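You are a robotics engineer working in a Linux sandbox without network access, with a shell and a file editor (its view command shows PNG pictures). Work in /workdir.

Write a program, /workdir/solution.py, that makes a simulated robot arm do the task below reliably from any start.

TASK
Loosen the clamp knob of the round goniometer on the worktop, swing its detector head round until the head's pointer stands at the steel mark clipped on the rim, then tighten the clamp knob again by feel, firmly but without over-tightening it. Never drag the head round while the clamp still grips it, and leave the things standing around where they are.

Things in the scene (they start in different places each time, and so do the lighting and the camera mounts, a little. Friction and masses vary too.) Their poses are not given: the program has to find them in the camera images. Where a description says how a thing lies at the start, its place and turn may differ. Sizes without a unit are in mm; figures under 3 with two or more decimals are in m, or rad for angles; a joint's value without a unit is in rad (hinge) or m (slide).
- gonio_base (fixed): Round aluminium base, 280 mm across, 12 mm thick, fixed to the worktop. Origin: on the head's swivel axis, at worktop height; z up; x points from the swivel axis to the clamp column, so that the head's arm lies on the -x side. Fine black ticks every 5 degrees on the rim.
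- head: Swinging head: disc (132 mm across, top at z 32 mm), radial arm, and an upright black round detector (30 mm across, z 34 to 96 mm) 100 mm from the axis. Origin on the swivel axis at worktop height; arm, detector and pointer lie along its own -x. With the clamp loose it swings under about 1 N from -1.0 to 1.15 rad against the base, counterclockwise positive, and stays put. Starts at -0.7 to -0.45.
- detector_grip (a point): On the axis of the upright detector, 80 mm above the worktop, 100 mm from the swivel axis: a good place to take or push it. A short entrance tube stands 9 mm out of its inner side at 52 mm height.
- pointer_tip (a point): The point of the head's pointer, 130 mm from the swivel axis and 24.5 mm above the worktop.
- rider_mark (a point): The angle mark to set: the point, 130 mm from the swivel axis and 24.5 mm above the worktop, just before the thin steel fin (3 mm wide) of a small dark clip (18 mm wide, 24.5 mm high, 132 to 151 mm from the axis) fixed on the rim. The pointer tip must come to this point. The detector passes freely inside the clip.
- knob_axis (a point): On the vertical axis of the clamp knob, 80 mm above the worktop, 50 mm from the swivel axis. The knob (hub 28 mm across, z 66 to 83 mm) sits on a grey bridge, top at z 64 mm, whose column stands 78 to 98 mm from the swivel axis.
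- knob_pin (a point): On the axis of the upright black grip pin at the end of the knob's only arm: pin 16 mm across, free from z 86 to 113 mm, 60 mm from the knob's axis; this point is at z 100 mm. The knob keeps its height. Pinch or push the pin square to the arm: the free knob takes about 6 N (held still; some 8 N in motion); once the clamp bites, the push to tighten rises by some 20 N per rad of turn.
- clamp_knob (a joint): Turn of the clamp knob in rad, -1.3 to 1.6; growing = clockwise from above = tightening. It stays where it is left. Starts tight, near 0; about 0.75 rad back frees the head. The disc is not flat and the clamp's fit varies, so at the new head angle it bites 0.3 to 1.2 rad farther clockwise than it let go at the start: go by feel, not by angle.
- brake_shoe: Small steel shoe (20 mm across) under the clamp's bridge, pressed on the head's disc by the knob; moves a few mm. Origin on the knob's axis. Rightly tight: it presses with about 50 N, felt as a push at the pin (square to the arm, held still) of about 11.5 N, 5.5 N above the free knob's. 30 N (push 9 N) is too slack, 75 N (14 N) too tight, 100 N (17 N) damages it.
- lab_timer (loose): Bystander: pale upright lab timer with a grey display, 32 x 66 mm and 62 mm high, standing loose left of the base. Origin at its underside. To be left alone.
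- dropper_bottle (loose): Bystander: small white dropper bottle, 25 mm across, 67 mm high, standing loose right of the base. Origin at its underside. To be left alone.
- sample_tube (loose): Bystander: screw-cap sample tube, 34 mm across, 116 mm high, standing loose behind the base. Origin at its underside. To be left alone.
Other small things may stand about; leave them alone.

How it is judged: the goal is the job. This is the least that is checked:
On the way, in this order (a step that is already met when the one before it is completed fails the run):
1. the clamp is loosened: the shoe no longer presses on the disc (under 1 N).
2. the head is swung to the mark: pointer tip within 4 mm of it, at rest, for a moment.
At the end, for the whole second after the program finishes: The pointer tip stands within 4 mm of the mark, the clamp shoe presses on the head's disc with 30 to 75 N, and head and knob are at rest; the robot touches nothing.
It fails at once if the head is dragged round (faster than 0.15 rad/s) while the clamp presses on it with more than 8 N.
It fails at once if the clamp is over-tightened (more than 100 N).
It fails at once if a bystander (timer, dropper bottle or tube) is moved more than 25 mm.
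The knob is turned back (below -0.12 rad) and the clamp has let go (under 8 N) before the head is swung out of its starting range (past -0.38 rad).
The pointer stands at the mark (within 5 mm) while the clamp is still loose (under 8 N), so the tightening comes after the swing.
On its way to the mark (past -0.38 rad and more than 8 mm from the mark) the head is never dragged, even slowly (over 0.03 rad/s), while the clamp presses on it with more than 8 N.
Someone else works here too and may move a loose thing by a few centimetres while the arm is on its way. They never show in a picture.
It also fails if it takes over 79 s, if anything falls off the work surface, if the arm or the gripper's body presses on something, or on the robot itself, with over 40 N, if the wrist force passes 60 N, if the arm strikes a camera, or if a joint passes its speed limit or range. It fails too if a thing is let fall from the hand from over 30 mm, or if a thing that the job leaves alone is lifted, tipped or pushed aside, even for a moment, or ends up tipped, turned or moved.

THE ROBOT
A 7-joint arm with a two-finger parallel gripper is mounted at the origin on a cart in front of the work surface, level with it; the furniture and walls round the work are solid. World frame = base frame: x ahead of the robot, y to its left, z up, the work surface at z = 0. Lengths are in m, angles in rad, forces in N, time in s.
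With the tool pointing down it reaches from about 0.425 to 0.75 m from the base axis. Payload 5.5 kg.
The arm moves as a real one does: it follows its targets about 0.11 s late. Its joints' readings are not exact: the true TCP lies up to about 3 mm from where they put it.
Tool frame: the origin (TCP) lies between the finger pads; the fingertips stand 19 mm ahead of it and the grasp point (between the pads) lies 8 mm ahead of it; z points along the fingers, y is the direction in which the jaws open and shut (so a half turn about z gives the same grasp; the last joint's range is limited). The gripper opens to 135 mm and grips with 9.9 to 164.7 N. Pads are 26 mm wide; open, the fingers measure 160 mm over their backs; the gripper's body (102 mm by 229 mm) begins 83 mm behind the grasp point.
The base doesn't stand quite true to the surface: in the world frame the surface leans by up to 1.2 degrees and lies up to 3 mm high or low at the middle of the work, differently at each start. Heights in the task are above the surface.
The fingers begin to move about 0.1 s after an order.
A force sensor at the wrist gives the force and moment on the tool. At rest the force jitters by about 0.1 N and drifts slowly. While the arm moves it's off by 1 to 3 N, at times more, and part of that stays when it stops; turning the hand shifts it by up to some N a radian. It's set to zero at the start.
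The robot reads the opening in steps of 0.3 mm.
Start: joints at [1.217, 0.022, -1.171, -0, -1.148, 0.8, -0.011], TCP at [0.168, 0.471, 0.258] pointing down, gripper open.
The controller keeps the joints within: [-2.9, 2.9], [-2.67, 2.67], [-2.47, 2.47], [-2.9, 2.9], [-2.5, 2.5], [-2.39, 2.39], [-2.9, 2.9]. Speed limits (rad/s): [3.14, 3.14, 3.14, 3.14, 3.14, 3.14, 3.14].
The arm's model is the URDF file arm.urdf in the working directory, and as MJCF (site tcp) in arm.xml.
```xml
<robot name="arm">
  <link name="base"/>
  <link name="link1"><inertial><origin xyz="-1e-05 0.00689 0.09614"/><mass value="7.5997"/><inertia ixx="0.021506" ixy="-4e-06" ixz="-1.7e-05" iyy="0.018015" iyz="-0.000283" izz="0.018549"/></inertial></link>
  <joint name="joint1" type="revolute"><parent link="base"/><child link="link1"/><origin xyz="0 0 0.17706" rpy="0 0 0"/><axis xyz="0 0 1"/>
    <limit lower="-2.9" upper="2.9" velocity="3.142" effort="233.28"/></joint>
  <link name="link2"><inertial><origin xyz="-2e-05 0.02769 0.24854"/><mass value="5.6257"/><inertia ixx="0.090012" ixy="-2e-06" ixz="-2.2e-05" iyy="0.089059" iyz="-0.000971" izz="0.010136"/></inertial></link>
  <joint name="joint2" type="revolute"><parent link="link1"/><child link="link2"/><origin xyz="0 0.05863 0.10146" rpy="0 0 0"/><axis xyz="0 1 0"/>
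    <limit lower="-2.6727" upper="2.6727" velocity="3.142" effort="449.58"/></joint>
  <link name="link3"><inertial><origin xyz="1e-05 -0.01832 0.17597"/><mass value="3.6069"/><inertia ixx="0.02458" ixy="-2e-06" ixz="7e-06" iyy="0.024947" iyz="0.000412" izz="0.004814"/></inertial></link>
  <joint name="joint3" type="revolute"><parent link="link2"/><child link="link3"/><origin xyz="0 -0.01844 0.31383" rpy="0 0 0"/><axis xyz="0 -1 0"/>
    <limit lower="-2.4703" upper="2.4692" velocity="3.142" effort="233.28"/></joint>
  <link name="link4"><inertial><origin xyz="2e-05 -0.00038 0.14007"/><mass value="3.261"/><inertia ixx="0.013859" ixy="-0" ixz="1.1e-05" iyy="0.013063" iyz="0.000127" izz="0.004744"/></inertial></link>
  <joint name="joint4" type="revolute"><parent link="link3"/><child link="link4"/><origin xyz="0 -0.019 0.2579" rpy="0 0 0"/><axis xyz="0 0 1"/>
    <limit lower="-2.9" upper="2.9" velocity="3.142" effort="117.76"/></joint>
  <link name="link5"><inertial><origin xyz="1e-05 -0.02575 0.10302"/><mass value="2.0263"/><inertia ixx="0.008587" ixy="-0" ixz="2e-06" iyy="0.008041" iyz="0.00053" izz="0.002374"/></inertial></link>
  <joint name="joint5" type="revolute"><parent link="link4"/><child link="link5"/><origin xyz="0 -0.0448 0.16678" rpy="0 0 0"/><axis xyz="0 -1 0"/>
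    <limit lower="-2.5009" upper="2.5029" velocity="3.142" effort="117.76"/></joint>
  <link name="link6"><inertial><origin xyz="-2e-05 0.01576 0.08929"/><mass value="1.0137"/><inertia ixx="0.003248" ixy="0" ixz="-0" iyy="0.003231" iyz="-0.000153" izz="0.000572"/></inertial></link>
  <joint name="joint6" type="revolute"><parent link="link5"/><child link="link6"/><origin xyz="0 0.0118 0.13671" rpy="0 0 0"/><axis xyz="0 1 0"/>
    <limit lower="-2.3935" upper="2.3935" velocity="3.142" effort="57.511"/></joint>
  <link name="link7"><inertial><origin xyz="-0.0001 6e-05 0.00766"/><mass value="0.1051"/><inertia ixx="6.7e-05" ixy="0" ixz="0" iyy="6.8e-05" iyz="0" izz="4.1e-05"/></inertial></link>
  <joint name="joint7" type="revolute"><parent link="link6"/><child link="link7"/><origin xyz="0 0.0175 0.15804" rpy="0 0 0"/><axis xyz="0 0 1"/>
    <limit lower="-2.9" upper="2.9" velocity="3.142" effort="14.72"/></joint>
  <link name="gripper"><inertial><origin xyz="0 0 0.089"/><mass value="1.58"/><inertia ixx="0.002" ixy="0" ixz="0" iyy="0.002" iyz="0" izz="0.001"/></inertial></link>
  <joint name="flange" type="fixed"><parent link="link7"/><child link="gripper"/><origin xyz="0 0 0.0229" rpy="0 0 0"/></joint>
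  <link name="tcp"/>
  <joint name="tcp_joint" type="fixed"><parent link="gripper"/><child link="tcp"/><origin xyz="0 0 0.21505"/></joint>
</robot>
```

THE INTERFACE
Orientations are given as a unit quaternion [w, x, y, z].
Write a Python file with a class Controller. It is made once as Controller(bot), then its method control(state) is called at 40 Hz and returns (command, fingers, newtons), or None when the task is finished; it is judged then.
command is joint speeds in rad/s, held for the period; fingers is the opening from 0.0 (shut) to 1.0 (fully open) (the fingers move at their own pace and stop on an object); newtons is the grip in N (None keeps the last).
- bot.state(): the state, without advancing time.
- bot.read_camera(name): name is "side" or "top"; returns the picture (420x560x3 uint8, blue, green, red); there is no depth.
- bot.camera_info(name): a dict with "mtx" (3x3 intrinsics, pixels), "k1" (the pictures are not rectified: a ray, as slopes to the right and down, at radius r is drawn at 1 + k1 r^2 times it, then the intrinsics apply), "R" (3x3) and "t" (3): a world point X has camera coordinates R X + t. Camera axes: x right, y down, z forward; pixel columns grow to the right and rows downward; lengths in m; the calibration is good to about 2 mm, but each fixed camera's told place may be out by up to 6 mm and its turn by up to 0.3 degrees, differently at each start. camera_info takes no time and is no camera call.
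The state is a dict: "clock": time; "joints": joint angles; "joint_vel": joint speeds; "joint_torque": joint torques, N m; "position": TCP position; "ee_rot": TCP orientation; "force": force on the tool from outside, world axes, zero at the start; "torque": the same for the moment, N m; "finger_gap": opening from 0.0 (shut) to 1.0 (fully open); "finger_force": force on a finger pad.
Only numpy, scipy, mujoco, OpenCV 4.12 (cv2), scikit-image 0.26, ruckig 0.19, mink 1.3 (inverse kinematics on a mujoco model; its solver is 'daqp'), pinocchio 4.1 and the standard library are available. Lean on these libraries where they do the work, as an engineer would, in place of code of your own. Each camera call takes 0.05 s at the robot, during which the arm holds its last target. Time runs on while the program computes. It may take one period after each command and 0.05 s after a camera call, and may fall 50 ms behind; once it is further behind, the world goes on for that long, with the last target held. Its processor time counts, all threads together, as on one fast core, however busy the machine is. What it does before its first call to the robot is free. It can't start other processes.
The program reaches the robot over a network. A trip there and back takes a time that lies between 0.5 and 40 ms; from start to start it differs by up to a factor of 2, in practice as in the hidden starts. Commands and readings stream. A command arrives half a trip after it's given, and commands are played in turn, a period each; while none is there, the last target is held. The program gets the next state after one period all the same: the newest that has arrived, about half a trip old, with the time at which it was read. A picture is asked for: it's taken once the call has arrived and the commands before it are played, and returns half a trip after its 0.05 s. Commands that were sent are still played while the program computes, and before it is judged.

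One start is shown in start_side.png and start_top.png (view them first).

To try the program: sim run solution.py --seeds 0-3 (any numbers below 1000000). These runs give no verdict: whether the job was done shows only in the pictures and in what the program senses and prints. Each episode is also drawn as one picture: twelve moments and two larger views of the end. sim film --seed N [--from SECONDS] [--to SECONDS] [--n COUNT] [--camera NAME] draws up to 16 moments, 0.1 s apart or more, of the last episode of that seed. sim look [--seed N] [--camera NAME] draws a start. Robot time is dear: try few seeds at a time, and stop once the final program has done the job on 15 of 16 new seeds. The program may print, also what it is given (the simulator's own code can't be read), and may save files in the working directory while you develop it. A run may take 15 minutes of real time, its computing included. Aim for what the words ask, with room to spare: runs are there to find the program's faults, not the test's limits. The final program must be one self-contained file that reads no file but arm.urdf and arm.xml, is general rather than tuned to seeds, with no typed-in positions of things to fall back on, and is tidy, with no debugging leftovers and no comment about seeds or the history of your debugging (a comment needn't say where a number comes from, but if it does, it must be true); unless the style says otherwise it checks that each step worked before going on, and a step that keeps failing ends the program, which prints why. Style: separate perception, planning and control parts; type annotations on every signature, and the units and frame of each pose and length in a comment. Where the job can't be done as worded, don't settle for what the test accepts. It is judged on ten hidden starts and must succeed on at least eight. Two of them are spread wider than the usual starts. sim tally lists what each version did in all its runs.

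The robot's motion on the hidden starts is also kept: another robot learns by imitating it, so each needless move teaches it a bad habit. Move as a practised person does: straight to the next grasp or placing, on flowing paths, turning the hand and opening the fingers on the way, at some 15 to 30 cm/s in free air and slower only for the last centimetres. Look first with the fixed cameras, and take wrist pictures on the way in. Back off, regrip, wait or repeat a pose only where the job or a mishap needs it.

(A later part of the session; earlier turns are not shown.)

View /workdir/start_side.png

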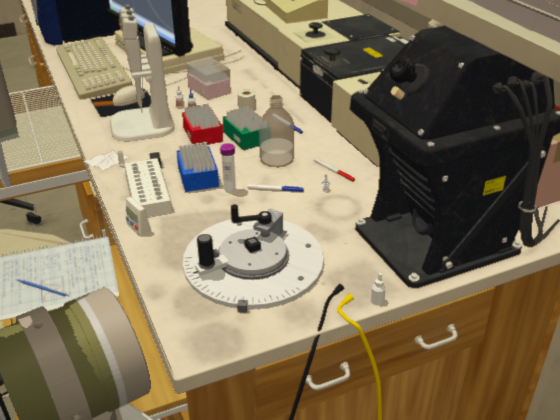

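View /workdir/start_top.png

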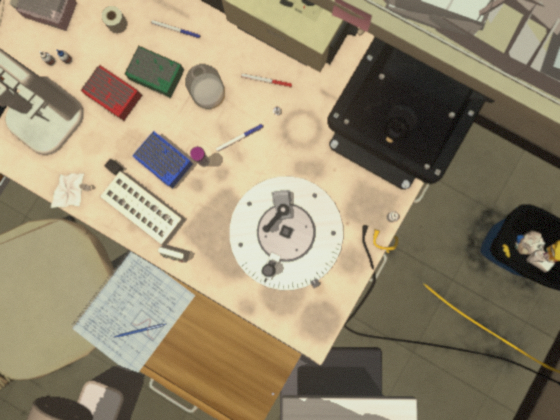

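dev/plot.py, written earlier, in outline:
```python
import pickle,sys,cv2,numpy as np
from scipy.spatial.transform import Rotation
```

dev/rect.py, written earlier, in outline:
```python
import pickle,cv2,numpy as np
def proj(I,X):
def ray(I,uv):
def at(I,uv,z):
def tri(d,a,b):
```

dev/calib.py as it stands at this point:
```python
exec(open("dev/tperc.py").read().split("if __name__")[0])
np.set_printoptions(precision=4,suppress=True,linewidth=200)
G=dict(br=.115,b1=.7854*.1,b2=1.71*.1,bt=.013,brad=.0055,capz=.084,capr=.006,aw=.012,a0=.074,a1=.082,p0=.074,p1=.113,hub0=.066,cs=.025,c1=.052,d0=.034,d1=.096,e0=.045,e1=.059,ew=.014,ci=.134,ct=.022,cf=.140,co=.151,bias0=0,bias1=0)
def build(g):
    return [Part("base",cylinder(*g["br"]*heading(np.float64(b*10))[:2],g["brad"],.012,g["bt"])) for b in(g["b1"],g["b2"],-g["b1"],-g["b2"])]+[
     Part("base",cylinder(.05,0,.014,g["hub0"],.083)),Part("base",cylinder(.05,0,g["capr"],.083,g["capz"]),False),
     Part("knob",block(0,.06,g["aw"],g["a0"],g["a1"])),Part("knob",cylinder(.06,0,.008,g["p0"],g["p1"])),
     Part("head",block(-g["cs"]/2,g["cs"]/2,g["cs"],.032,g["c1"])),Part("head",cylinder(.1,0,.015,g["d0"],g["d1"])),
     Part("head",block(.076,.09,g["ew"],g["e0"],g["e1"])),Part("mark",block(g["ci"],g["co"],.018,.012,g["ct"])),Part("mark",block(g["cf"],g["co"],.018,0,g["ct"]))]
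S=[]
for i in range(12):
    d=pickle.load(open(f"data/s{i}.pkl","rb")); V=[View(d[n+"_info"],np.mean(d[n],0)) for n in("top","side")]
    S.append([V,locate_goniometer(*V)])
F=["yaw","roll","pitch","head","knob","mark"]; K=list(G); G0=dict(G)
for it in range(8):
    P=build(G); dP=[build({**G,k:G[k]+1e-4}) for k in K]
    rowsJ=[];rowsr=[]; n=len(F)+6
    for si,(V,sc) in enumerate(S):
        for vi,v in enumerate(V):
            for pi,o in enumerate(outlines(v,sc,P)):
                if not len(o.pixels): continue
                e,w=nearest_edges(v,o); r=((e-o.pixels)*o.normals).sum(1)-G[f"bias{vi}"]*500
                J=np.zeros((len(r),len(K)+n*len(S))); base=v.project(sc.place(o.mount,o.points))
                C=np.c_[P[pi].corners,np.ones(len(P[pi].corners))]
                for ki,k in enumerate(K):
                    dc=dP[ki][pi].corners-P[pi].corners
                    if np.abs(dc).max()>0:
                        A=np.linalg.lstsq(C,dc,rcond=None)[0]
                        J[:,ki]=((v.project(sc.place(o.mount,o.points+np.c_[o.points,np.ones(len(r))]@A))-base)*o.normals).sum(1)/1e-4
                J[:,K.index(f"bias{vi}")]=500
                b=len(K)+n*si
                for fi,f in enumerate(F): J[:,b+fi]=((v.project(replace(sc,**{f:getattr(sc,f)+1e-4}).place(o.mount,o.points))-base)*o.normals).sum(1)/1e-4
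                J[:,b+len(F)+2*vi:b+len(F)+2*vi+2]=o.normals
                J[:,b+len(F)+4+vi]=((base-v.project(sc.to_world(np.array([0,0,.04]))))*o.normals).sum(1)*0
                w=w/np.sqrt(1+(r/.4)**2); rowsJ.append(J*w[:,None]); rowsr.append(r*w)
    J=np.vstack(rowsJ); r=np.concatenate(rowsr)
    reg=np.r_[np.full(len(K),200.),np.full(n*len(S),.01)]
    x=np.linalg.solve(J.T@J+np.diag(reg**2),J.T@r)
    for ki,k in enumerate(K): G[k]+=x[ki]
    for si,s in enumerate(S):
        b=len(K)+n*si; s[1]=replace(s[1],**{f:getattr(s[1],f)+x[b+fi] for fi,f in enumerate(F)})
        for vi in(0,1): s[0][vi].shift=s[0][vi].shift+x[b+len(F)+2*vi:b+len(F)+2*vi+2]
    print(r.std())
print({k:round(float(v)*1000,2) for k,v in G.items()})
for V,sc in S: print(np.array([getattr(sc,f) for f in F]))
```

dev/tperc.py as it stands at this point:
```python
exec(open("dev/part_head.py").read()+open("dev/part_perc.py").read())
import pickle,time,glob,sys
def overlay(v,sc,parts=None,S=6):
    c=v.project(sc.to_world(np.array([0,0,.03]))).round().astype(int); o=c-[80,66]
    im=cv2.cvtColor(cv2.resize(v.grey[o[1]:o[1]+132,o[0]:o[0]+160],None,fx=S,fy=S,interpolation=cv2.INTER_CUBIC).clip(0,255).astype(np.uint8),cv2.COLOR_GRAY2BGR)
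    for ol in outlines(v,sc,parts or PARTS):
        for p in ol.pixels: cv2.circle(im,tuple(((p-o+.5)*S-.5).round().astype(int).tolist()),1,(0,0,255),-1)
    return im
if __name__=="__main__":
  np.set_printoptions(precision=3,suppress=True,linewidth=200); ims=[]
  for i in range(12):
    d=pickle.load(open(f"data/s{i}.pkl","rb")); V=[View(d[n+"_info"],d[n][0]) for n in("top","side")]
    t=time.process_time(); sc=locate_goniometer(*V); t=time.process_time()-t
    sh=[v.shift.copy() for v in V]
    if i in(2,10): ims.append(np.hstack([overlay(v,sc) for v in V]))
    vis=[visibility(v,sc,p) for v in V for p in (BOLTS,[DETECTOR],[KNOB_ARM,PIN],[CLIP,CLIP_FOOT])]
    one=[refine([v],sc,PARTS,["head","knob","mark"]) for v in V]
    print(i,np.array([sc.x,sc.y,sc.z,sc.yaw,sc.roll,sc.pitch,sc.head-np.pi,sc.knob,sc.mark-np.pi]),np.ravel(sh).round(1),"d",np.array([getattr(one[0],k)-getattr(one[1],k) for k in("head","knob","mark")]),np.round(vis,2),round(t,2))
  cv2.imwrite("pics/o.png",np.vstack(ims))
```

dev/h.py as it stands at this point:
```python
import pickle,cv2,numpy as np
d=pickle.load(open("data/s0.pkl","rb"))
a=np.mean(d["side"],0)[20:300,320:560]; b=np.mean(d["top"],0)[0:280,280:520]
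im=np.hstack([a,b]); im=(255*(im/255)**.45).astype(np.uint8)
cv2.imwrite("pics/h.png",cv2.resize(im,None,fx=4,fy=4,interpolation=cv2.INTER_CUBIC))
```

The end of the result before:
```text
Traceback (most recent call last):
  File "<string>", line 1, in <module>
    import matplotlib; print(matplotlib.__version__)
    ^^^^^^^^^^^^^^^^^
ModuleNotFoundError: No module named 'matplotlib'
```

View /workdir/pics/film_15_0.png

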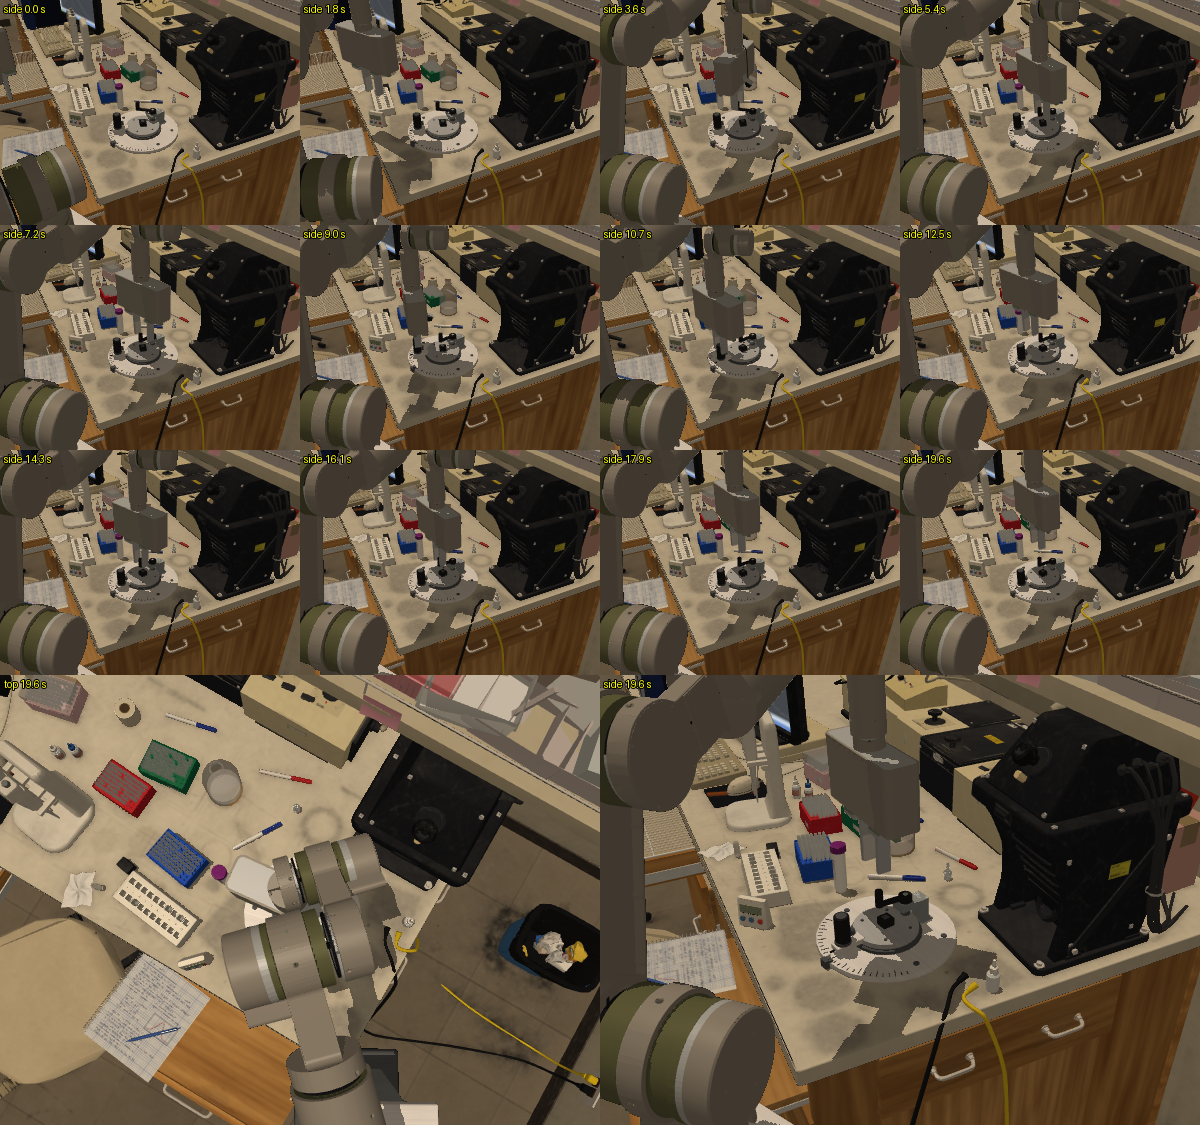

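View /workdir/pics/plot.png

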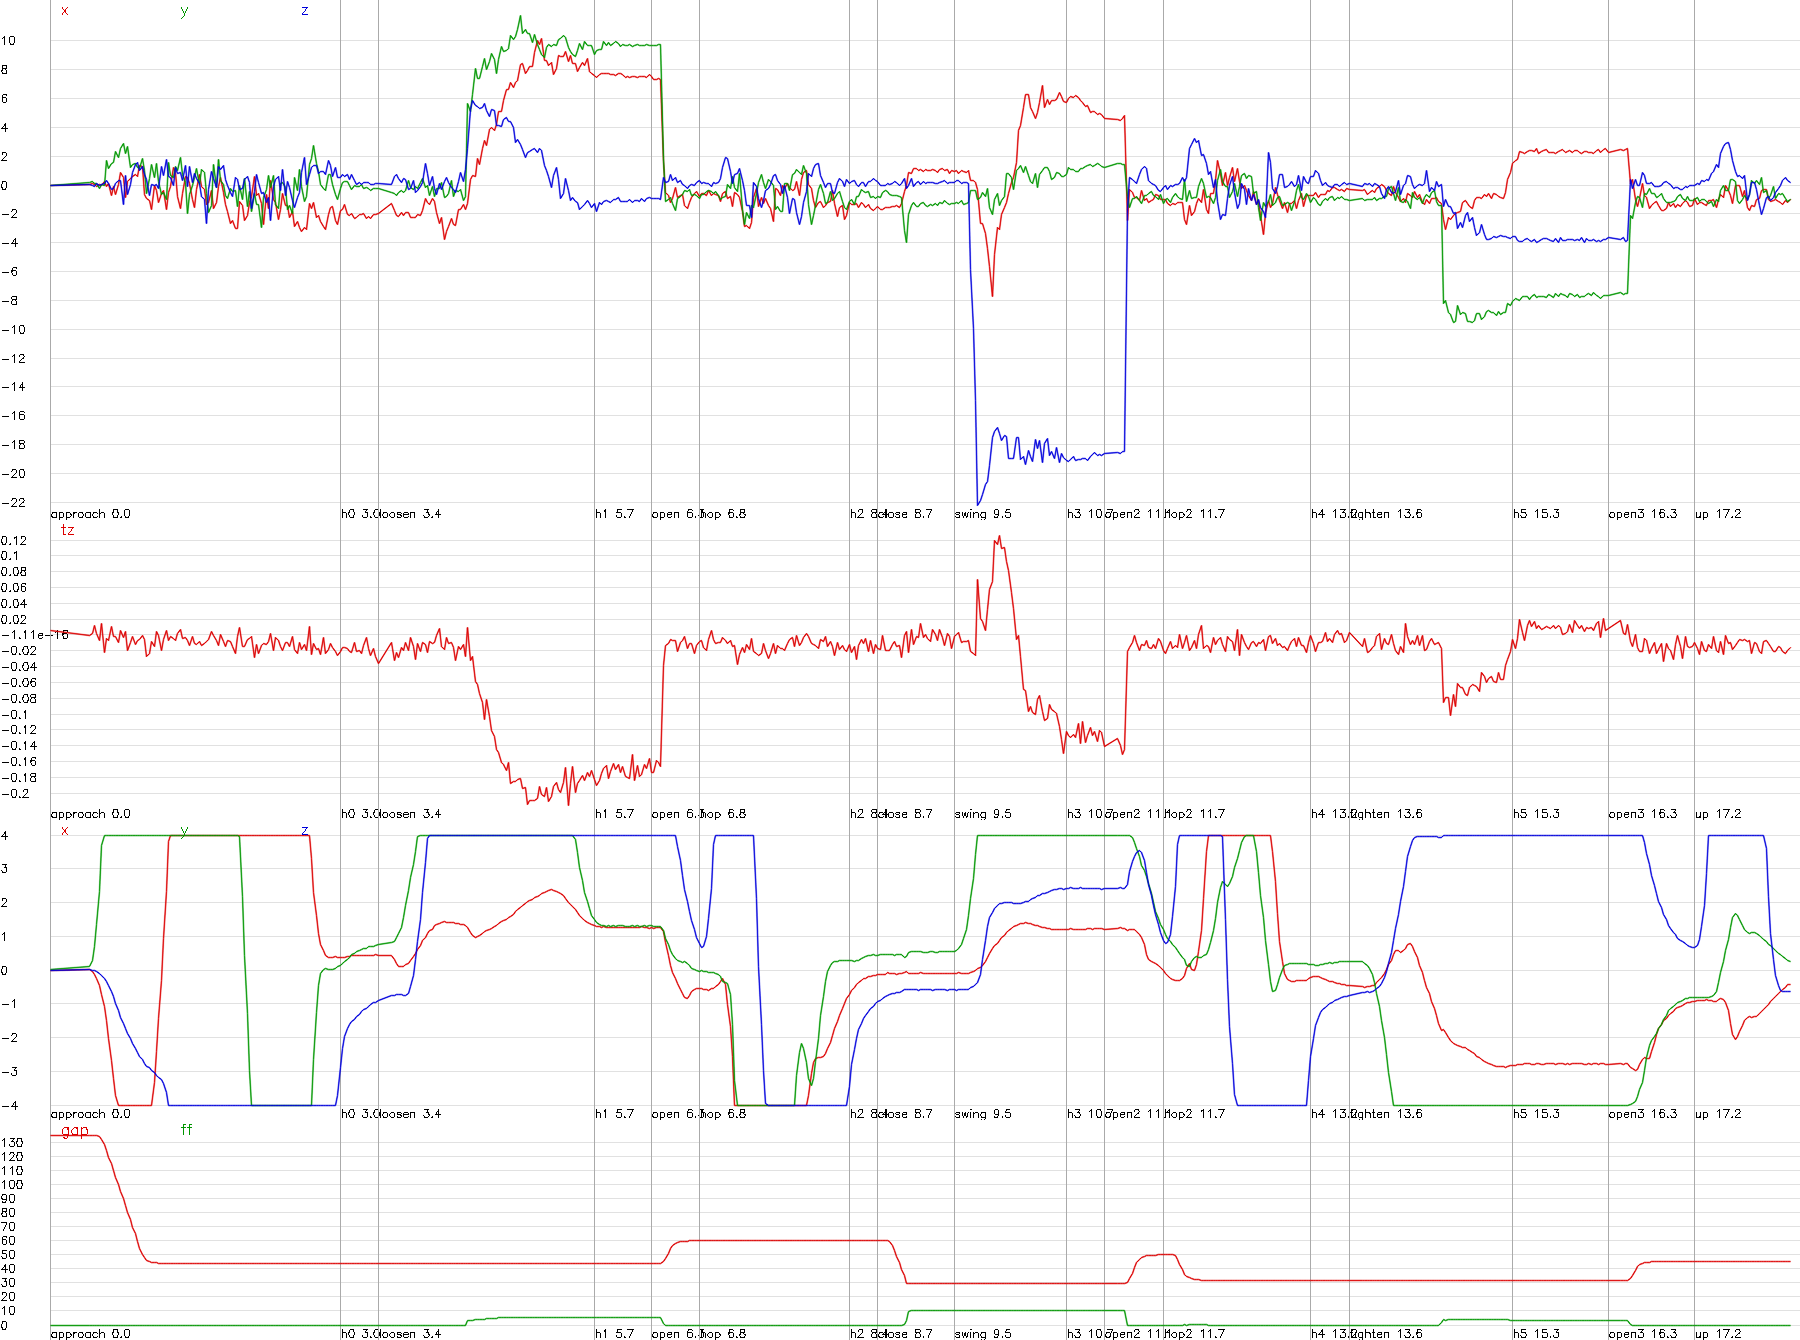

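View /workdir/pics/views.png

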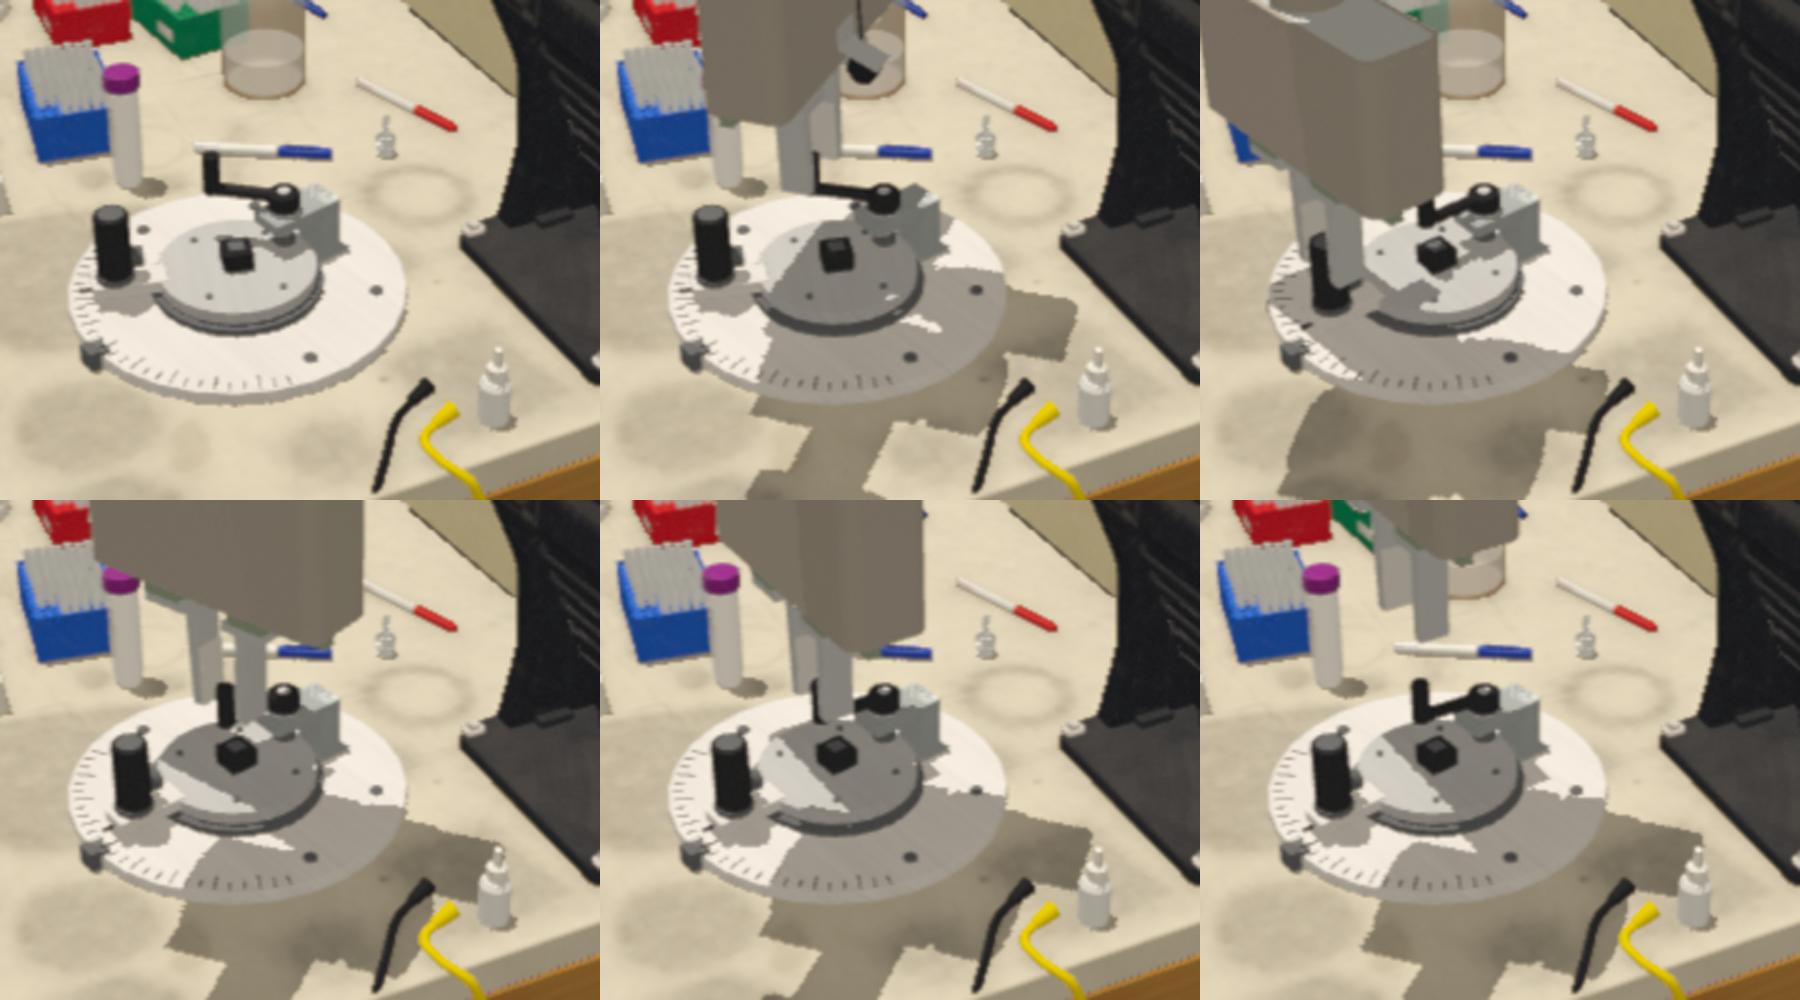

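```bash
cd /workdir; cat > dev/trk.py <<'E'
import pickle,sys,numpy as np,mujoco
np.set_printoptions(precision=2,suppress=True,linewidth=220)
d=pickle.load(open(sys.argv[1],"rb")); m=mujoco.MjModel.from_xml_path("arm.xml"); D=mujoco.MjData(m)
def fk(q): D.qpos[:]=q; mujoco.mj_kinematics(m,D); return D.site_xpos[0].copy()
for l in d["log"][100::6]:
    print(f'{l["clock"]:.2f} {l["tag"]:8s}',(fk(l["q"])-l["cmd"])*1e3,(l["position"]-l["cmd"])*1e3,(l["joints"]-l["q"])*1e3,l["force"],round(l["cmd"][2]*1e3,1))
print(l["q"])
E
python3 dev/trk.py data/r164432.pkl
```

```text
2.89 approach [-0.   -0.    0.75] [-0.09  0.42 12.96] [ 0.61 -6.6  16.14  0.06 -4.15 15.41 -1.9 ] [ 0.33 -3.07 -0.74] 114.2
3.04 h0       [-0. -0.  0.] [0.05 0.4  2.88] [ 0.5  -2.28  2.85  0.09 -0.69  2.88 -0.92] [ 0.17 -1.74 -0.52] 113.3
3.19 h0       [-0. -0.  0.] [0.39 0.53 1.45] [ 0.52 -1.41  1.    0.1   0.31  0.76 -0.48] [ 0.47 -2.27 -0.35] 113.3
3.34 h0       [-0. -0.  0.] [0.57 0.58 1.09] [ 0.51 -1.    0.71  0.08  0.81  0.41 -0.27] [ 0.28 -2.14 -0.21] 113.3
3.61 loosen   [0.03 0.02 0.  ] [0.76 0.51 0.75] [ 0.3  -0.53  0.57  0.1   1.15  0.17  0.15] [-0.16 -1.81 -0.58] 113.3
3.76 loosen   [0.35 0.18 0.  ] [2.25 0.72 0.71] [-0.16  2.19  3.61  0.08  2.78  1.7  16.06] [ 0.75 -1.8   0.32] 113.3
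3.91 loosen   [0.74 0.44 0.  ] [ 4.54  2.05 -2.3 ] [ 0.51 12.32  9.52  0.11  7.74  5.01 45.88] [ 0.86 -1.58 -0.21] 113.3
4.06 loosen   [0.86 0.64 0.01] [ 5.19  3.16 -4.94] [ 1.63 20.63 14.25  0.1   9.94  7.77 73.73] [ 0.4  -1.86  0.63] 113.3
4.21 loosen   [0.79 0.73 0.01] [ 5.23  3.86 -4.93] [ 2.56 21.48 15.1   0.08 10.14  8.01 81.35] [ 1.23 -1.95  0.19] 113.2
4.36 loosen   [0.71 0.81 0.01] [ 4.84  4.33 -4.84] [ 3.35 20.85 14.36  0.09  9.77  7.52 82.7 ] [ 0.14 -1.83 -1.06] 113.1
4.51 loosen   [0.62 0.88 0.01] [ 6.24  5.81 -4.79] [ 4.79 20.36 13.46  0.21 11.1   3.8  83.38] [ 5.13  5.47 -5.33] 113.1
4.66 loosen   [0.53 0.94 0.01] [ 5.45  6.66 -4.75] [ 6.37 19.42 12.37  0.3  10.45  3.32 83.92] [ 3.93  8.68 -5.15] 113.0
4.81 loosen   [0.43 0.99 0.01] [ 4.5   7.38 -4.7 ] [ 7.86 18.27 11.08  0.37  9.66  2.98 84.47] [ 1.38 11.5  -4.38] 113.0
4.96 loosen   [0.32 1.03 0.01] [ 3.23  7.78 -4.69] [ 9.04 17.    9.64  0.41  8.54  3.13 84.97] [-0.74 13.46 -2.49] 112.9
5.11 loosen   [0.21 1.06 0.01] [ 2.    7.9  -4.66] [ 9.79 15.61  8.14  0.43  7.37  3.31 85.49] [-3.88 13.44 -2.22] 112.8
5.26 loosen   [0.09 0.98 0.01] [ 0.77  7.69 -4.66] [10.15 14.06  6.43  0.42  6.15  3.37 84.61] [-3.93 12.21  0.16] 112.7
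5.41 loosen   [0.01 0.57 0.01] [-0.32  5.96 -4.68] [ 8.52 11.75  3.87  0.4   4.7   2.92 64.83] [-5.63 12.62 -0.46] 112.7
5.56 loosen   [-0.    0.13  0.  ] [-0.86  3.34 -4.73] [ 5.24  9.7   1.52  0.38  3.54  2.28 30.4 ] [-5.53 11.5   1.71] 112.6
5.71 h1       [-0.  0.  0.] [-0.99  1.74 -4.75] [2.88 8.63 0.32 0.4  3.03 1.9  5.86] [-5.44 10.53  1.31] 112.6
5.86 h1       [-0.  0.  0.] [-0.99  1.54 -4.75] [2.56 8.47 0.13 0.4  2.94 1.77 1.63] [-5.41 11.29  1.18] 112.6
6.01 h1       [-0.  0.  0.] [-0.97  1.55 -4.74] [2.56 8.45 0.13 0.39 2.9  1.68 1.34] [-5.4  11.16  1.13] 112.6
6.16 h1       [-0.  0.  0.] [-0.97  1.55 -4.74] [2.57 8.46 0.15 0.39 2.85 1.64 1.28] [-5.17 11.14  1.08] 112.6
6.31 open     [-0.  0.  0.] [-0.97  1.54 -4.74] [2.55 8.46 0.16 0.39 2.82 1.61 1.31] [-5.25 11.06  0.94] 112.6
6.46 open     [-0.  0.  0.] [-0.63  1.07 -4.72] [1.93 8.44 0.16 0.08 2.86 1.12 1.37] [ 0.23 -1.21 -0.21] 112.6
6.61 open     [-0.  0.  0.] [ 0.61  0.11 -3.24] [-0.13  5.97  0.16  0.08  2.89 -0.21  1.38] [ 0.56 -0.93 -0.32] 112.6
6.76 open     [-0.  0.  0.] [ 0.57 -0.11 -1.19] [-0.49  2.36  0.18  0.1   1.47 -0.23  0.39] [ 0.44 -0.8   0.01] 112.6
6.91 hop      [-0.   -0.   -0.67] [ 0.57 -0.19 -1.53] [-0.58  0.75 -1.    0.05  1.12 -1.33  0.41] [ 0.29 -0.45 -0.08] 114.0
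7.06 hop      [ 0.03 -0.06 -3.13] [  0.19  -0.37 -13.04] [ -0.65   2.16 -17.58   0.09   3.82 -16.7    0.32] [ 0.39 -0.97 -1.21] 126.3
7.21 hop      [ 2.   -2.92 -2.72] [  5.21  -7.03 -21.69] [ -8.05   7.59 -29.73   0.1    8.13 -31.08 -43.1 ] [ 0.5  -0.6  -0.78] 148.3
7.36 hop      [ 2.51 -3.72 -0.32] [ 15.28 -21.67  -5.71] [ -35.03   16.22    6.41    0.06   10.14   -4.09 -112.34] [ 2.05 -2.11  2.23] 153.2
7.51 hop      [ 2.51 -3.73  0.23] [ 18.34 -22.61   4.04] [ -39.07   14.83   23.02    0.07    8.02    7.43 -140.52] [ 0.78 -0.57  0.37] 153.2
7.66 hop      [ 2.41 -3.56  1.33] [ 15.43 -22.97   8.49] [ -39.52   12.04   26.83    0.09    5.28   18.83 -137.12] [-0.31 -1.93 -0.05] 148.7
7.81 hop      [ 0.31 -0.49  4.25] [  8.97 -12.71  23.46] [-25.61   2.41  41.07   0.1   -2.61  33.85 -90.42] [0.73 0.41 1.02] 127.7
7.96 hop      [ 0.01 -0.02  2.25] [ 0.59 -4.86 22.07] [ -8.33  -6.04  34.43   0.12 -12.25  30.78 -20.5 ] [-0.92 -0.96 -0.83] 108.3
8.11 hop      [-0.   -0.    1.04] [ 1.24 -2.35 13.98] [-4.73 -9.36 16.23  0.08 -7.1  14.06 -3.3 ] [ 0.76 -1.5  -0.2 ] 100.2
8.26 hop      [-0.   -0.    0.41] [ 1.24 -0.89  9.09] [-2.36 -7.51  9.36  0.08 -3.87  7.92 -1.12] [ 1.16 -1.9  -0.18] 95.1
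8.41 h2       [ 0. -0.  0.] [ 0.62 -0.24  2.81] [-0.88 -3.12  2.23  0.08 -1.09  1.59 -0.55] [ 0.26 -1.63 -0.25] 94.8
8.56 h2       [ 0. -0.  0.] [0.45 0.12 1.34] [-0.19 -1.48  1.05  0.08 -0.3   0.44 -0.31] [ 0.76 -1.43  0.11] 94.8
8.71 close    [ 0. -0.  0.] [0.41 0.24 0.89] [ 0.03 -0.83  0.85  0.08 -0.05  0.17 -0.18] [ 0.63 -1.76  0.04] 94.8
8.86 close    [ 0. -0.  0.] [0.38 0.24 0.69] [ 0.05 -0.58  0.71  0.09  0.05  0.09 -0.1 ] [ 0.62 -1.55 -0.26] 94.8
9.01 close    [ 0. -0.  0.] [0.43 0.32 0.58] [ 0.1  -0.5   0.55  0.13  0.19 -0.15 -0.07] [-2.01 -0.87  0.06] 94.8
9.16 close    [ 0. -0.  0.] [0.44 0.31 0.58] [ 0.06 -0.49  0.59  0.15  0.12 -0.22 -0.07] [-1.53 -0.2  -0.22] 94.8
9.31 close    [ 0. -0.  0.] [0.44 0.31 0.58] [ 0.08 -0.46  0.62  0.12  0.07 -0.26 -0.07] [-1.6  -0.45 -0.09] 94.8
9.46 close    [ 0. -0.  0.] [0.44 0.32 0.59] [ 0.08 -0.47  0.64  0.15  0.04 -0.27 -0.07] [-1.58 -0.22 -0.18] 94.8
9.61 swing    [0.2  0.21 0.  ] [0.9  0.8  0.59] [0.36 0.55 1.72 0.13 0.44 0.22 4.11] [-1.53 -0.32 -0.2 ] 94.8
9.76 swing    [0.67 0.77 0.01] [3.43 3.74 0.15] [ 2.85  9.31 10.13  0.04  4.4   4.47 33.76] [ 1.35 -2.44 21.88] 94.8
9.91 swing    [1.02 1.42 0.01] [ 7.28  9.7  -1.8 ] [ 9.19 21.76 18.85  0.   12.72  6.8  69.22] [ 2.95 -3.92 17.09] 94.7
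10.06 swing    [0.97 1.75 0.02] [ 8.01 13.45 -1.95] [14.55 26.96 23.52  0.07 15.99  9.41 96.59] [ 0.88  0.27 18.98] 94.6
10.21 swing    [0.66 1.58 0.02] [ 6.   14.03 -1.99] [17.37 25.34 21.53  0.19 14.41  9.22 98.63] [-4.35  3.34 18.79] 94.5
10.36 swing    [0.3  0.92 0.01] [ 3.21 11.36 -2.2 ] [15.95 19.2  14.72  0.22 10.95  7.06 73.12] [-4.73  1.76 18.27] 94.4
10.51 swing    [0.07 0.23 0.  ] [ 1.16  7.47 -2.35] [11.74 12.74  7.83  0.21  7.76  4.7  36.62] [-5.42  2.16 18.5 ] 94.3
10.66 h3       [0. 0. 0.] [ 0.19  4.92 -2.42] [8.32 8.55 3.45 0.21 5.97 3.13 9.39] [-5.26  2.35 19.12] 94.3
10.81 h3       [0. 0. 0.] [ 0.04  4.51 -2.43] [7.71 7.81 2.68 0.2  5.52 2.66 4.3 ] [-5.25  2.72 19.04] 94.3
10.96 h3       [0. 0. 0.] [ 0.02  4.47 -2.42] [7.66 7.73 2.67 0.2  5.2  2.36 3.86] [-4.47  2.74 18.59] 94.3
11.22 open2    [0. 0. 0.] [-0.03  4.44 -2.44] [7.61 7.7  2.64 0.21 4.95 2.15 3.81] [-3.89  2.68 18.63] 94.3
11.38 open2    [0. 0. 0.] [-0.1   3.96 -3.37] [6.92 7.83 0.93 0.11 4.79 0.33 3.85] [ 0.54 -1.13 -0.28] 94.3
11.53 open2    [0. 0. 0.] [ 0.41  2.56 -2.54] [4.13 5.61 0.26 0.11 4.44 0.15 2.02] [ 1.   -0.93 -0.32] 94.3
11.68 hop2     [ 0.    0.   -0.01] [ 0.35  1.14 -0.88] [1.68 2.23 0.34 0.1  1.96 0.07 1.05] [ 0.61 -1.51  0.15] 94.3
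11.82 hop2     [-0.   -0.   -1.39] [ 0.46  0.47 -3.72] [ 0.44  1.45 -3.48  0.1   2.36 -3.49  0.54] [ 0.94 -1.07 -0.02] 98.1
11.97 hop2     [-0.07  0.02 -3.85] [  0.1    0.27 -18.61] [  0.24   4.51 -25.83   0.1    6.88 -25.46   1.88] [ 1.78 -1.52 -2.8 ] 115.4
12.12 hop2     [-1.55  0.51 -4.19] [ -3.23   1.42 -24.8 ] [  2.6    0.66 -41.65   0.08   7.82 -35.86  22.85] [ 1.39 -1.3  -1.47] 141.2
12.28 hop2     [-4.21  1.4  -0.73] [-18.11   7.03  -7.36] [ 18.08 -39.43 -53.66   0.1  -12.07 -34.03  54.69] [-0.54  1.26  2.38] 152.5
12.43 hop2     [-4.27  1.42  0.09] [-23.9    7.66   3.56] [ 21.07 -54.81 -49.52   0.09 -25.5  -27.1   61.88] [-0.23  0.16  0.49] 153.7
12.57 hop2     [-3.95  1.32  1.46] [-23.51   7.47   9.  ] [ 19.32 -56.94 -45.55   0.08 -27.37 -23.12  51.75] [0.81 0.59 0.21] 149.4
12.72 hop2     [-0.2   0.06  2.67] [-8.16  2.31 21.06] [  7.02 -32.51   1.07   0.07 -17.88   7.65  18.5 ] [ 3.27 -1.53  1.88] 131.1
12.88 hop2     [-0.01  0.    1.08] [-1.74 -0.28 15.59] [  0.2  -10.9   16.7    0.1   -6.68  18.96   1.81] [ 0.55 -0.89  0.1 ] 121.8
13.03 hop2     [-0.   -0.    1.06] [ 0.33  0.16 10.53] [ 0.03 -5.28 12.89  0.09 -3.43 11.72  0.15] [ 1.09 -1.83 -0.23] 115.1
13.18 hop2     [-0.    0.    0.01] [0.31 0.16 4.23] [ 0.05 -2.4   5.64  0.1  -1.27  5.12  0.01] [ 0.69 -0.67 -0.18] 112.8
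13.32 h4       [-0.  0.  0.] [0.23 0.13 1.26] [ 0.04 -0.99  1.32  0.09 -0.04  1.25 -0.  ] [ 0.5  -1.43 -0.33] 112.8
13.47 h4       [-0.  0.  0.] [0.39 0.18 0.92] [ 0.04 -0.74  0.88  0.1   0.27  0.61 -0.01] [ 0.08 -1.05 -0.04] 112.8
13.62 tighten  [-0. -0. -0.] [0.47 0.2  0.76] [ 0.05 -0.62  0.67  0.09  0.47  0.36 -0.02] [ 0.22 -1.07 -0.12] 112.8
13.89 tighten  [-0.05 -0.23 -0.  ] [ 0.41 -0.42  0.62] [-0.54 -1.02 -0.06  0.06  0.41 -0.14 -7.38] [ 0.47 -0.88 -0.14] 112.8
14.04 tighten  [-0.14 -0.5  -0.01] [-0.47 -2.99 -0.2 ] [ -3.93  -3.01  -3.8    0.11  -0.93  -1.89 -33.63] [ 0.54 -0.31  0.1 ] 112.8
14.19 tighten  [-0.17 -0.5  -0.01] [-1.46 -5.84 -2.47] [ -8.02  -3.97  -9.28   0.08  -1.69  -4.59 -42.65] [ 0.75 -1.32  0.06] 112.9
14.34 tighten  [-0.2  -0.49 -0.01] [-1.7  -6.37 -3.94] [ -8.77  -4.25 -12.47   0.09  -1.87  -7.52 -43.4 ] [ 0.63 -1.12  0.02] 112.9
14.49 tighten  [-0.22 -0.48 -0.01] [-0.61 -6.09 -3.94] [ -8.76  -4.6  -12.89   0.09  -1.93 -10.76 -43.34] [ 0.76 -0.73  0.17] 113.0
14.64 tighten  [-0.25 -0.47 -0.01] [-0.18 -6.74 -4.02] [ -9.08  -4.92 -13.33  -0.97  -2.69 -12.7  -43.44] [ 0.47 -8.59  1.  ] 113.0
14.79 tighten  [-0.26 -0.44 -0.01] [-0.68 -8.19 -4.08] [ -9.77  -5.27 -13.79  -2.63  -3.49 -11.83 -43.18] [-1.45 -9.04  2.65] 113.0
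14.94 tighten  [-0.12 -0.18 -0.  ] [-0.56 -7.48 -4.07] [ -9.03  -4.37 -12.75  -2.62  -3.25 -10.87 -33.16] [-2.79 -9.    2.97] 113.1
15.09 tighten  [0.07 0.1  0.  ] [ 0.34 -5.76 -4.06] [-7.12 -0.91 -8.84 -2.6  -1.75 -8.6  -4.71] [-3.21 -8.08  3.83] 113.1
15.24 tighten  [0.04 0.06 0.  ] [ 0.8  -4.99 -4.05] [-6.07  1.1  -6.53 -2.6  -0.84 -7.39 11.7 ] [-2.95 -8.38  3.61] 113.0
15.39 h5       [-0.  0.  0.] [ 0.79 -4.93 -4.04] [-5.94  1.31 -6.28 -2.56 -0.7  -7.16  4.64] [-4.99 -6.44  3.85] 113.0
15.54 h5       [-0.  0.  0.] [ 0.79 -4.92 -4.05] [-5.94  1.32 -6.29 -2.54 -0.68 -7.15  3.18] [-5.4  -5.97  3.9 ] 113.0
15.69 h5       [-0.  0.  0.] [ 0.76 -4.93 -4.06] [-5.94  1.31 -6.34 -2.53 -0.65 -7.11  3.07] [-5.51 -6.03  3.74] 113.0
15.84 h5       [-0.  0.  0.] [ 0.76 -4.94 -4.07] [-5.95  1.32 -6.33 -2.55 -0.66 -7.1   3.04] [-5.35 -5.83  3.68] 113.0
15.99 h5       [-0.  0.  0.] [ 0.77 -4.94 -4.04] [-5.95  1.29 -6.33 -2.54 -0.64 -7.09  3.05] [-5.45 -5.99  3.89] 113.0
16.14 h5       [-0.  0.  0.] [ 0.77 -4.94 -4.07] [-5.95  1.32 -6.33 -2.55 -0.62 -7.08  3.05] [-5.23 -5.87  3.83] 113.0
16.29 h5       [-0.  0.  0.] [ 0.76 -4.93 -4.05] [-5.92  1.29 -6.34 -2.55 -0.64 -7.09  3.04] [-5.45 -5.92  3.81] 113.0
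16.55 open3    [-0.  0.  0.] [ 0.78 -4.93 -4.05] [-5.93  1.29 -6.34 -2.55 -0.62 -7.1   3.03] [-5.47 -5.71  3.89] 113.0
16.70 open3    [-0.  0.  0.] [ 1.   -4.15 -3.96] [-4.87  1.32 -6.24 -2.48  0.02 -7.27  1.67] [-0.73 -1.35 -0.84] 113.0
16.85 open3    [-0.  0.  0.] [ 0.96 -2.51 -2.26] [-2.29  1.32 -2.92 -2.49  0.05 -4.42  0.98] [ 0.72 -1.25  0.12] 113.0
17.00 open3    [-0.  0.  0.] [ 0.7  -1.58 -1.22] [-0.73  1.32 -0.89 -2.5   0.06 -2.1   0.5 ] [ 0.85 -1.68 -0.01] 113.0
17.15 open3    [-0.  0.  0.] [ 0.55 -1.19 -0.77] [-0.09  1.31 -0.02 -2.47  0.05 -1.01  0.26] [ 0.55 -1.44  0.12] 113.0
17.30 up       [-0.   -0.   -0.21] [ 0.48 -1.12 -0.9 ] [ 0.08  1.35  0.19 -2.49  0.09 -0.61  0.14] [ 0.6  -1.53 -0.05] 113.3
17.45 up       [-0.   -0.   -2.26] [ 0.54 -1.1  -7.59] [ 0.08  2.88 -7.4  -2.47  2.17 -7.55  0.07] [ 0.31 -1.74 -0.94] 120.9
17.60 up       [-0.01 -0.   -4.14] [  1.49   0.33 -20.01] [  0.12   6.02 -25.26  -0.35   8.75 -23.51   0.02] [ 0.2  -0.53 -2.96] 142.0
17.75 up       [-0.01 -0.   -3.71] [  2.12   0.55 -21.39] [  0.1    2.88 -32.52  -0.26   8.45 -30.49  -0.01] [ 0.31 -1.21 -0.45] 166.5
17.90 up       [-0.   -0.   -1.32] [  1.74   0.43 -11.6 ] [  0.1   -0.17 -21.05  -0.28   4.28 -20.48   0.02] [ 1.07 -0.13  0.31] 180.9
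18.05 up       [-0.   -0.   -0.01] [ 1.15  0.27 -1.07] [ 0.09 -0.66 -3.11 -0.25  1.25 -4.36  0.01] [ 0.76 -1.12  1.09] 183.0
18.20 up       [-0. -0. -0.] [0.6  0.09 0.65] [ 0.1  -0.45  0.65 -0.28  0.3  -0.4   0.  ] [ 0.62 -1.3  -0.55] 183.0
[ 0.29  0.33 -1.01 -0.   -0.98  0.82  0.71]
```

```bash
cd /workdir; cat > dev/ff.py <<'E'
import pickle,sys,numpy as np,cv2
sys.path.insert(0,"dev"); from plot import chart
from scipy.spatial.transform import Rotation
from scipy import optimize,signal
d=pickle.load(open(sys.argv[1],"rb")); L=d["log"]; A=lambda k:np.array([l[k] for l in L])
t=A("clock"); tag=A("tag"); R=Rotation.from_quat(A("ee_rot"),scalar_first=True); F=R.inv().apply(A("force")); T=R.inv().apply(A("torque")); ff=A("finger_force")
o=[]
for a,b,s in((3.9,6.9,1),(14,17,-1)):
    m=(t>a)&(t<b); o.append(chart(t[m],[F[m,0],s*F[m,1],2*ff[m]],["x","y","2ff"],H=450))
cv2.imwrite("pics/plot.png",np.vstack(o))
print(ff[(t>14.3)&(t<15.6)].round(2), ff[20:40])
q=A("q"); j=A("joints")
for k in range(7):
  m=tag!="x"
  def mod(p):
    x=np.interp(t-p[0],t,q[:,k]); y=x.copy(); z=x[0]
    for i in range(1,len(t)):
        a=1-np.exp(-(t[i]-t[i-1])/abs(p[1])); z+=a*(x[i]-z); y[i]=z
    return y-p[2]*np.tanh(np.gradient(y,t)/.005)
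  mv=np.abs(np.gradient(q[:,k],t))>.03
  if mv.sum()>10:
    r=optimize.least_squares(lambda p:(mod(p)-j[:,k])[mv],[.06,.05,.003]); print(k,r.x.round(4),r.fun.std().round(4))
E
python3 dev/ff.py data/r164432.pkl
```

View /workdir/pics/plot.png

```text
[0.   0.   0.   0.   0.   0.   0.   0.   0.   0.   0.   1.46 3.69 3.37
 3.98 3.94 3.97 3.98 3.95 3.98 3.99 3.99 4.   4.   4.   4.   4.   3.99
 3.99 3.98 3.98 3.97 3.97 3.96 3.9  3.93 3.91 3.93 3.83 3.67 3.52 3.41
 3.35 3.3  3.27 3.24 3.23 3.22 3.22 3.22 3.21 3.21] [0. 0. 0. 0. 0. 0. 0. 0. 0. 0. 0. 0. 0. 0. 0. 0. 0. 0. 0. 0.]
0 [0.0719 0.0464 0.003 ] 0.0022
1 [0.0824 0.0623 0.0022] 0.0031
2 [0.0605 0.0647 0.003 ] 0.003
4 [0.0887 0.0486 0.0025] 0.0022
5 [0.071  0.0647 0.0013] 0.0034
6 [0.065  0.0594 0.0011] 0.0013
```

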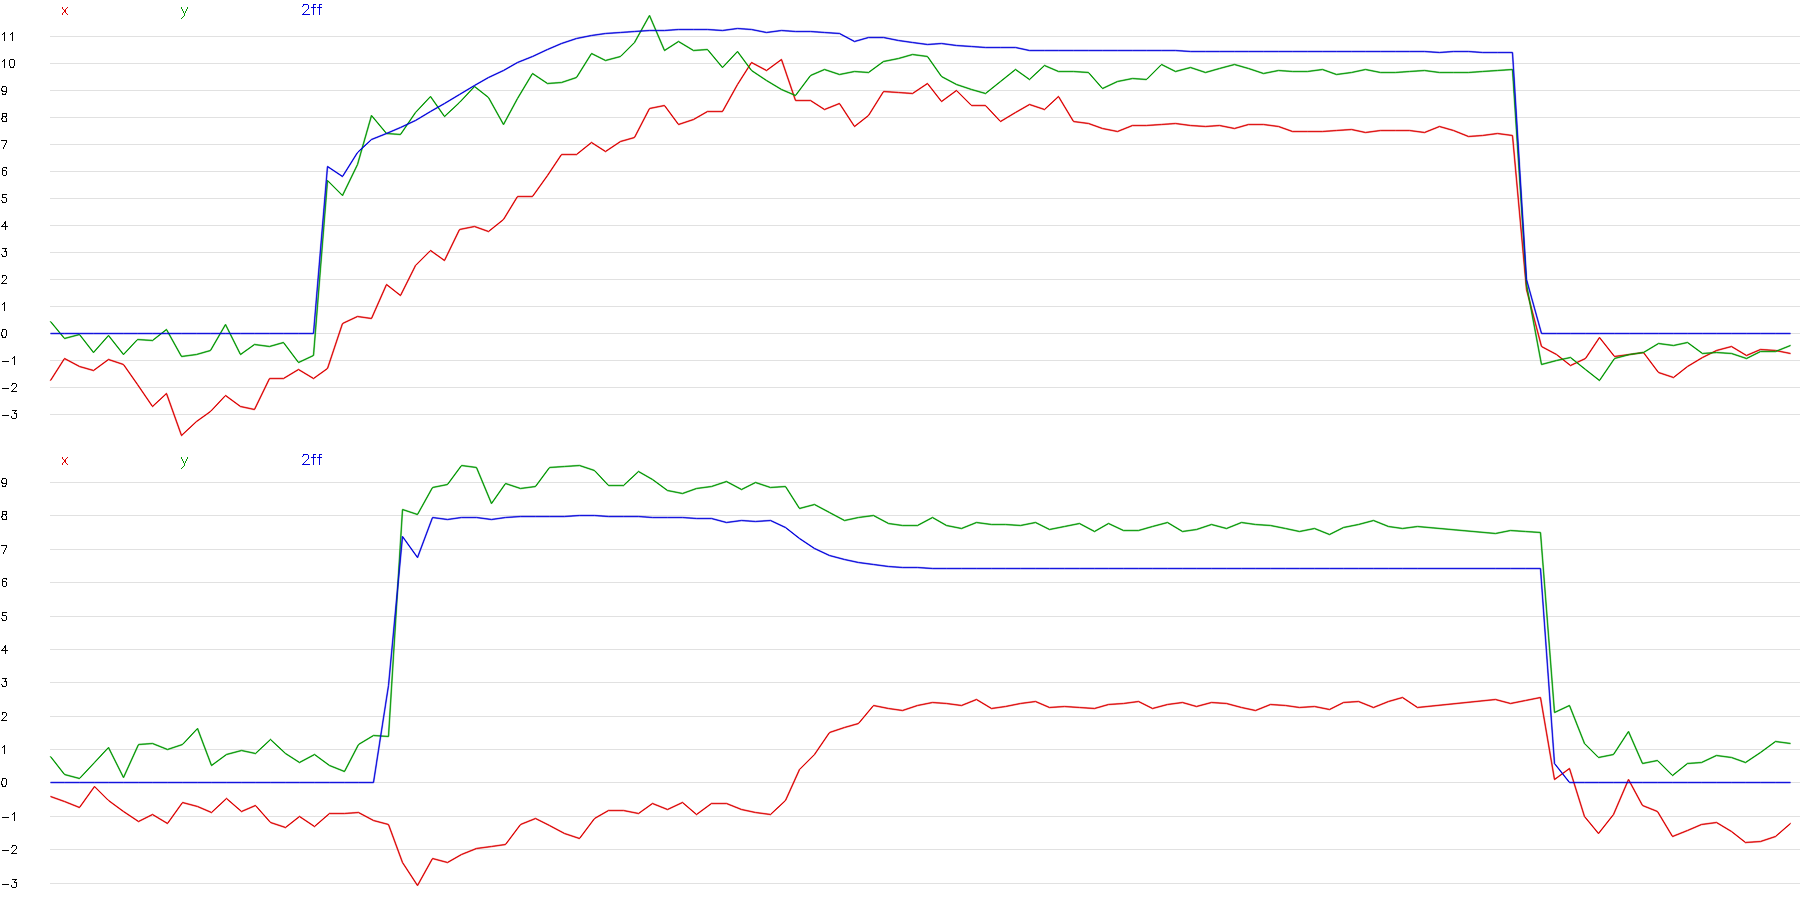

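```bash
cd /workdir; cat > dev/clear.py <<'E'
exec(open("dev/tperc.py").read().split("if __name__")[0]); exec(open("dev/part_plan.py").read())
sys.path.insert(0,"dev"); from rect import tri,at
d=pickle.load(open("data/s0.pkl","rb"))
S=lambda x,y:(x/4+319.6,y/4+19.6); T=lambda x,y:((x-960)/4+279.6,y/4-.4)
a=np.mean(tri(d,S(120,292),T(1199,472)),0); b=np.mean(tri(d,S(388,487),T(1606,705)),0); print(a,b)
pts=np.array([at(d["top_info"],T(*p),a[2]-.01) for p in[(1255,310),(1168,480),(1168,505),(1185,527),(1400,648),(1570,748)]])+[-.001,.003,0]; print(pts.round(3))
line=np.vstack([np.linspace(p,q,40) for p,q in zip(pts,pts[1:])])[:,:2]
def clr(sc,bb,gap,skew=0):
    h=pushing_pin(sc,bb,-1,gap,0.); r=line-h.position[:2]; y=np.abs(r@heading(h.jaw+skew)[:2])-.1145; x=np.abs(r@heading(h.jaw+skew+np.pi/2)[:2])-.051
    return np.min(np.hypot(x.clip(0),y.clip(0))+np.minimum(np.maximum(x,y),0))
n=heading(np.arctan2(*(b-a)[1::-1])-np.pi/2)
for i in range(12):
    d=pickle.load(open(f"data/s{i}.pkl","rb")); sc=locate_goniometer(*[View(d[k+"_info"],d[k][0]) for k in("top","side")])
    c=np.array([sc.x,sc.y,0])-a
    print(i,"bench coords",round(c@n,3),round(c@(a-b)/np.linalg.norm(a-b),3),round(sc.yaw,2),[round(clr(sc,sc.knob-k,.028)*1e3) for k in(-.85,0,.4,.8,1.0,1.2,1.4)])
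E
python3 dev/clear.py
```

```text
[0.76101825 0.04776943 0.30470507] [ 0.6454381  -0.1457655   0.30481536]
[[ 0.845  0.021  0.295]
 [ 0.759  0.064  0.295]
 [ 0.747  0.064  0.295]
 [ 0.736  0.056  0.295]
 [ 0.675 -0.049  0.295]
 [ 0.626 -0.13   0.295]]
0 bench coords 0.203 0.013 -0.29 [109, 130, 97, 50, 28, 13, 8]
1 bench coords 0.241 0.035 0.17 [116, 195, 194, 161, 137, 113, 92]
2 bench coords 0.201 -0.02 -0.27 [112, 107, 65, 18, 6, 1, -9]
3 bench coords 0.239 0.018 0.07 [121, 190, 174, 132, 108, 86, 69]
4 bench coords 0.236 -0.008 -0.21 [141, 151, 107, 62, 47, 41, 34]
5 bench coords 0.22 0.07 0.14 [96, 181, 193, 174, 152, 128, 105]
6 bench coords 0.192 -0.032 0.05 [72, 128, 104, 62, 38, 15, 2]
7 bench coords 0.242 0.037 -0.22 [144, 181, 148, 101, 79, 63, 57]
8 bench coords 0.26 0.027 0.19 [129, 211, 212, 177, 153, 129, 109]
9 bench coords 0.218 -0.003 0.25 [92, 169, 162, 128, 104, 80, 59]
10 bench coords 0.207 -0.072 -0.32 [122, 74, 30, 12, 3, -13, -21]
11 bench coords 0.183 -0.015 -0.45 [110, 80, 37, -6, -15, -22, -35]
```

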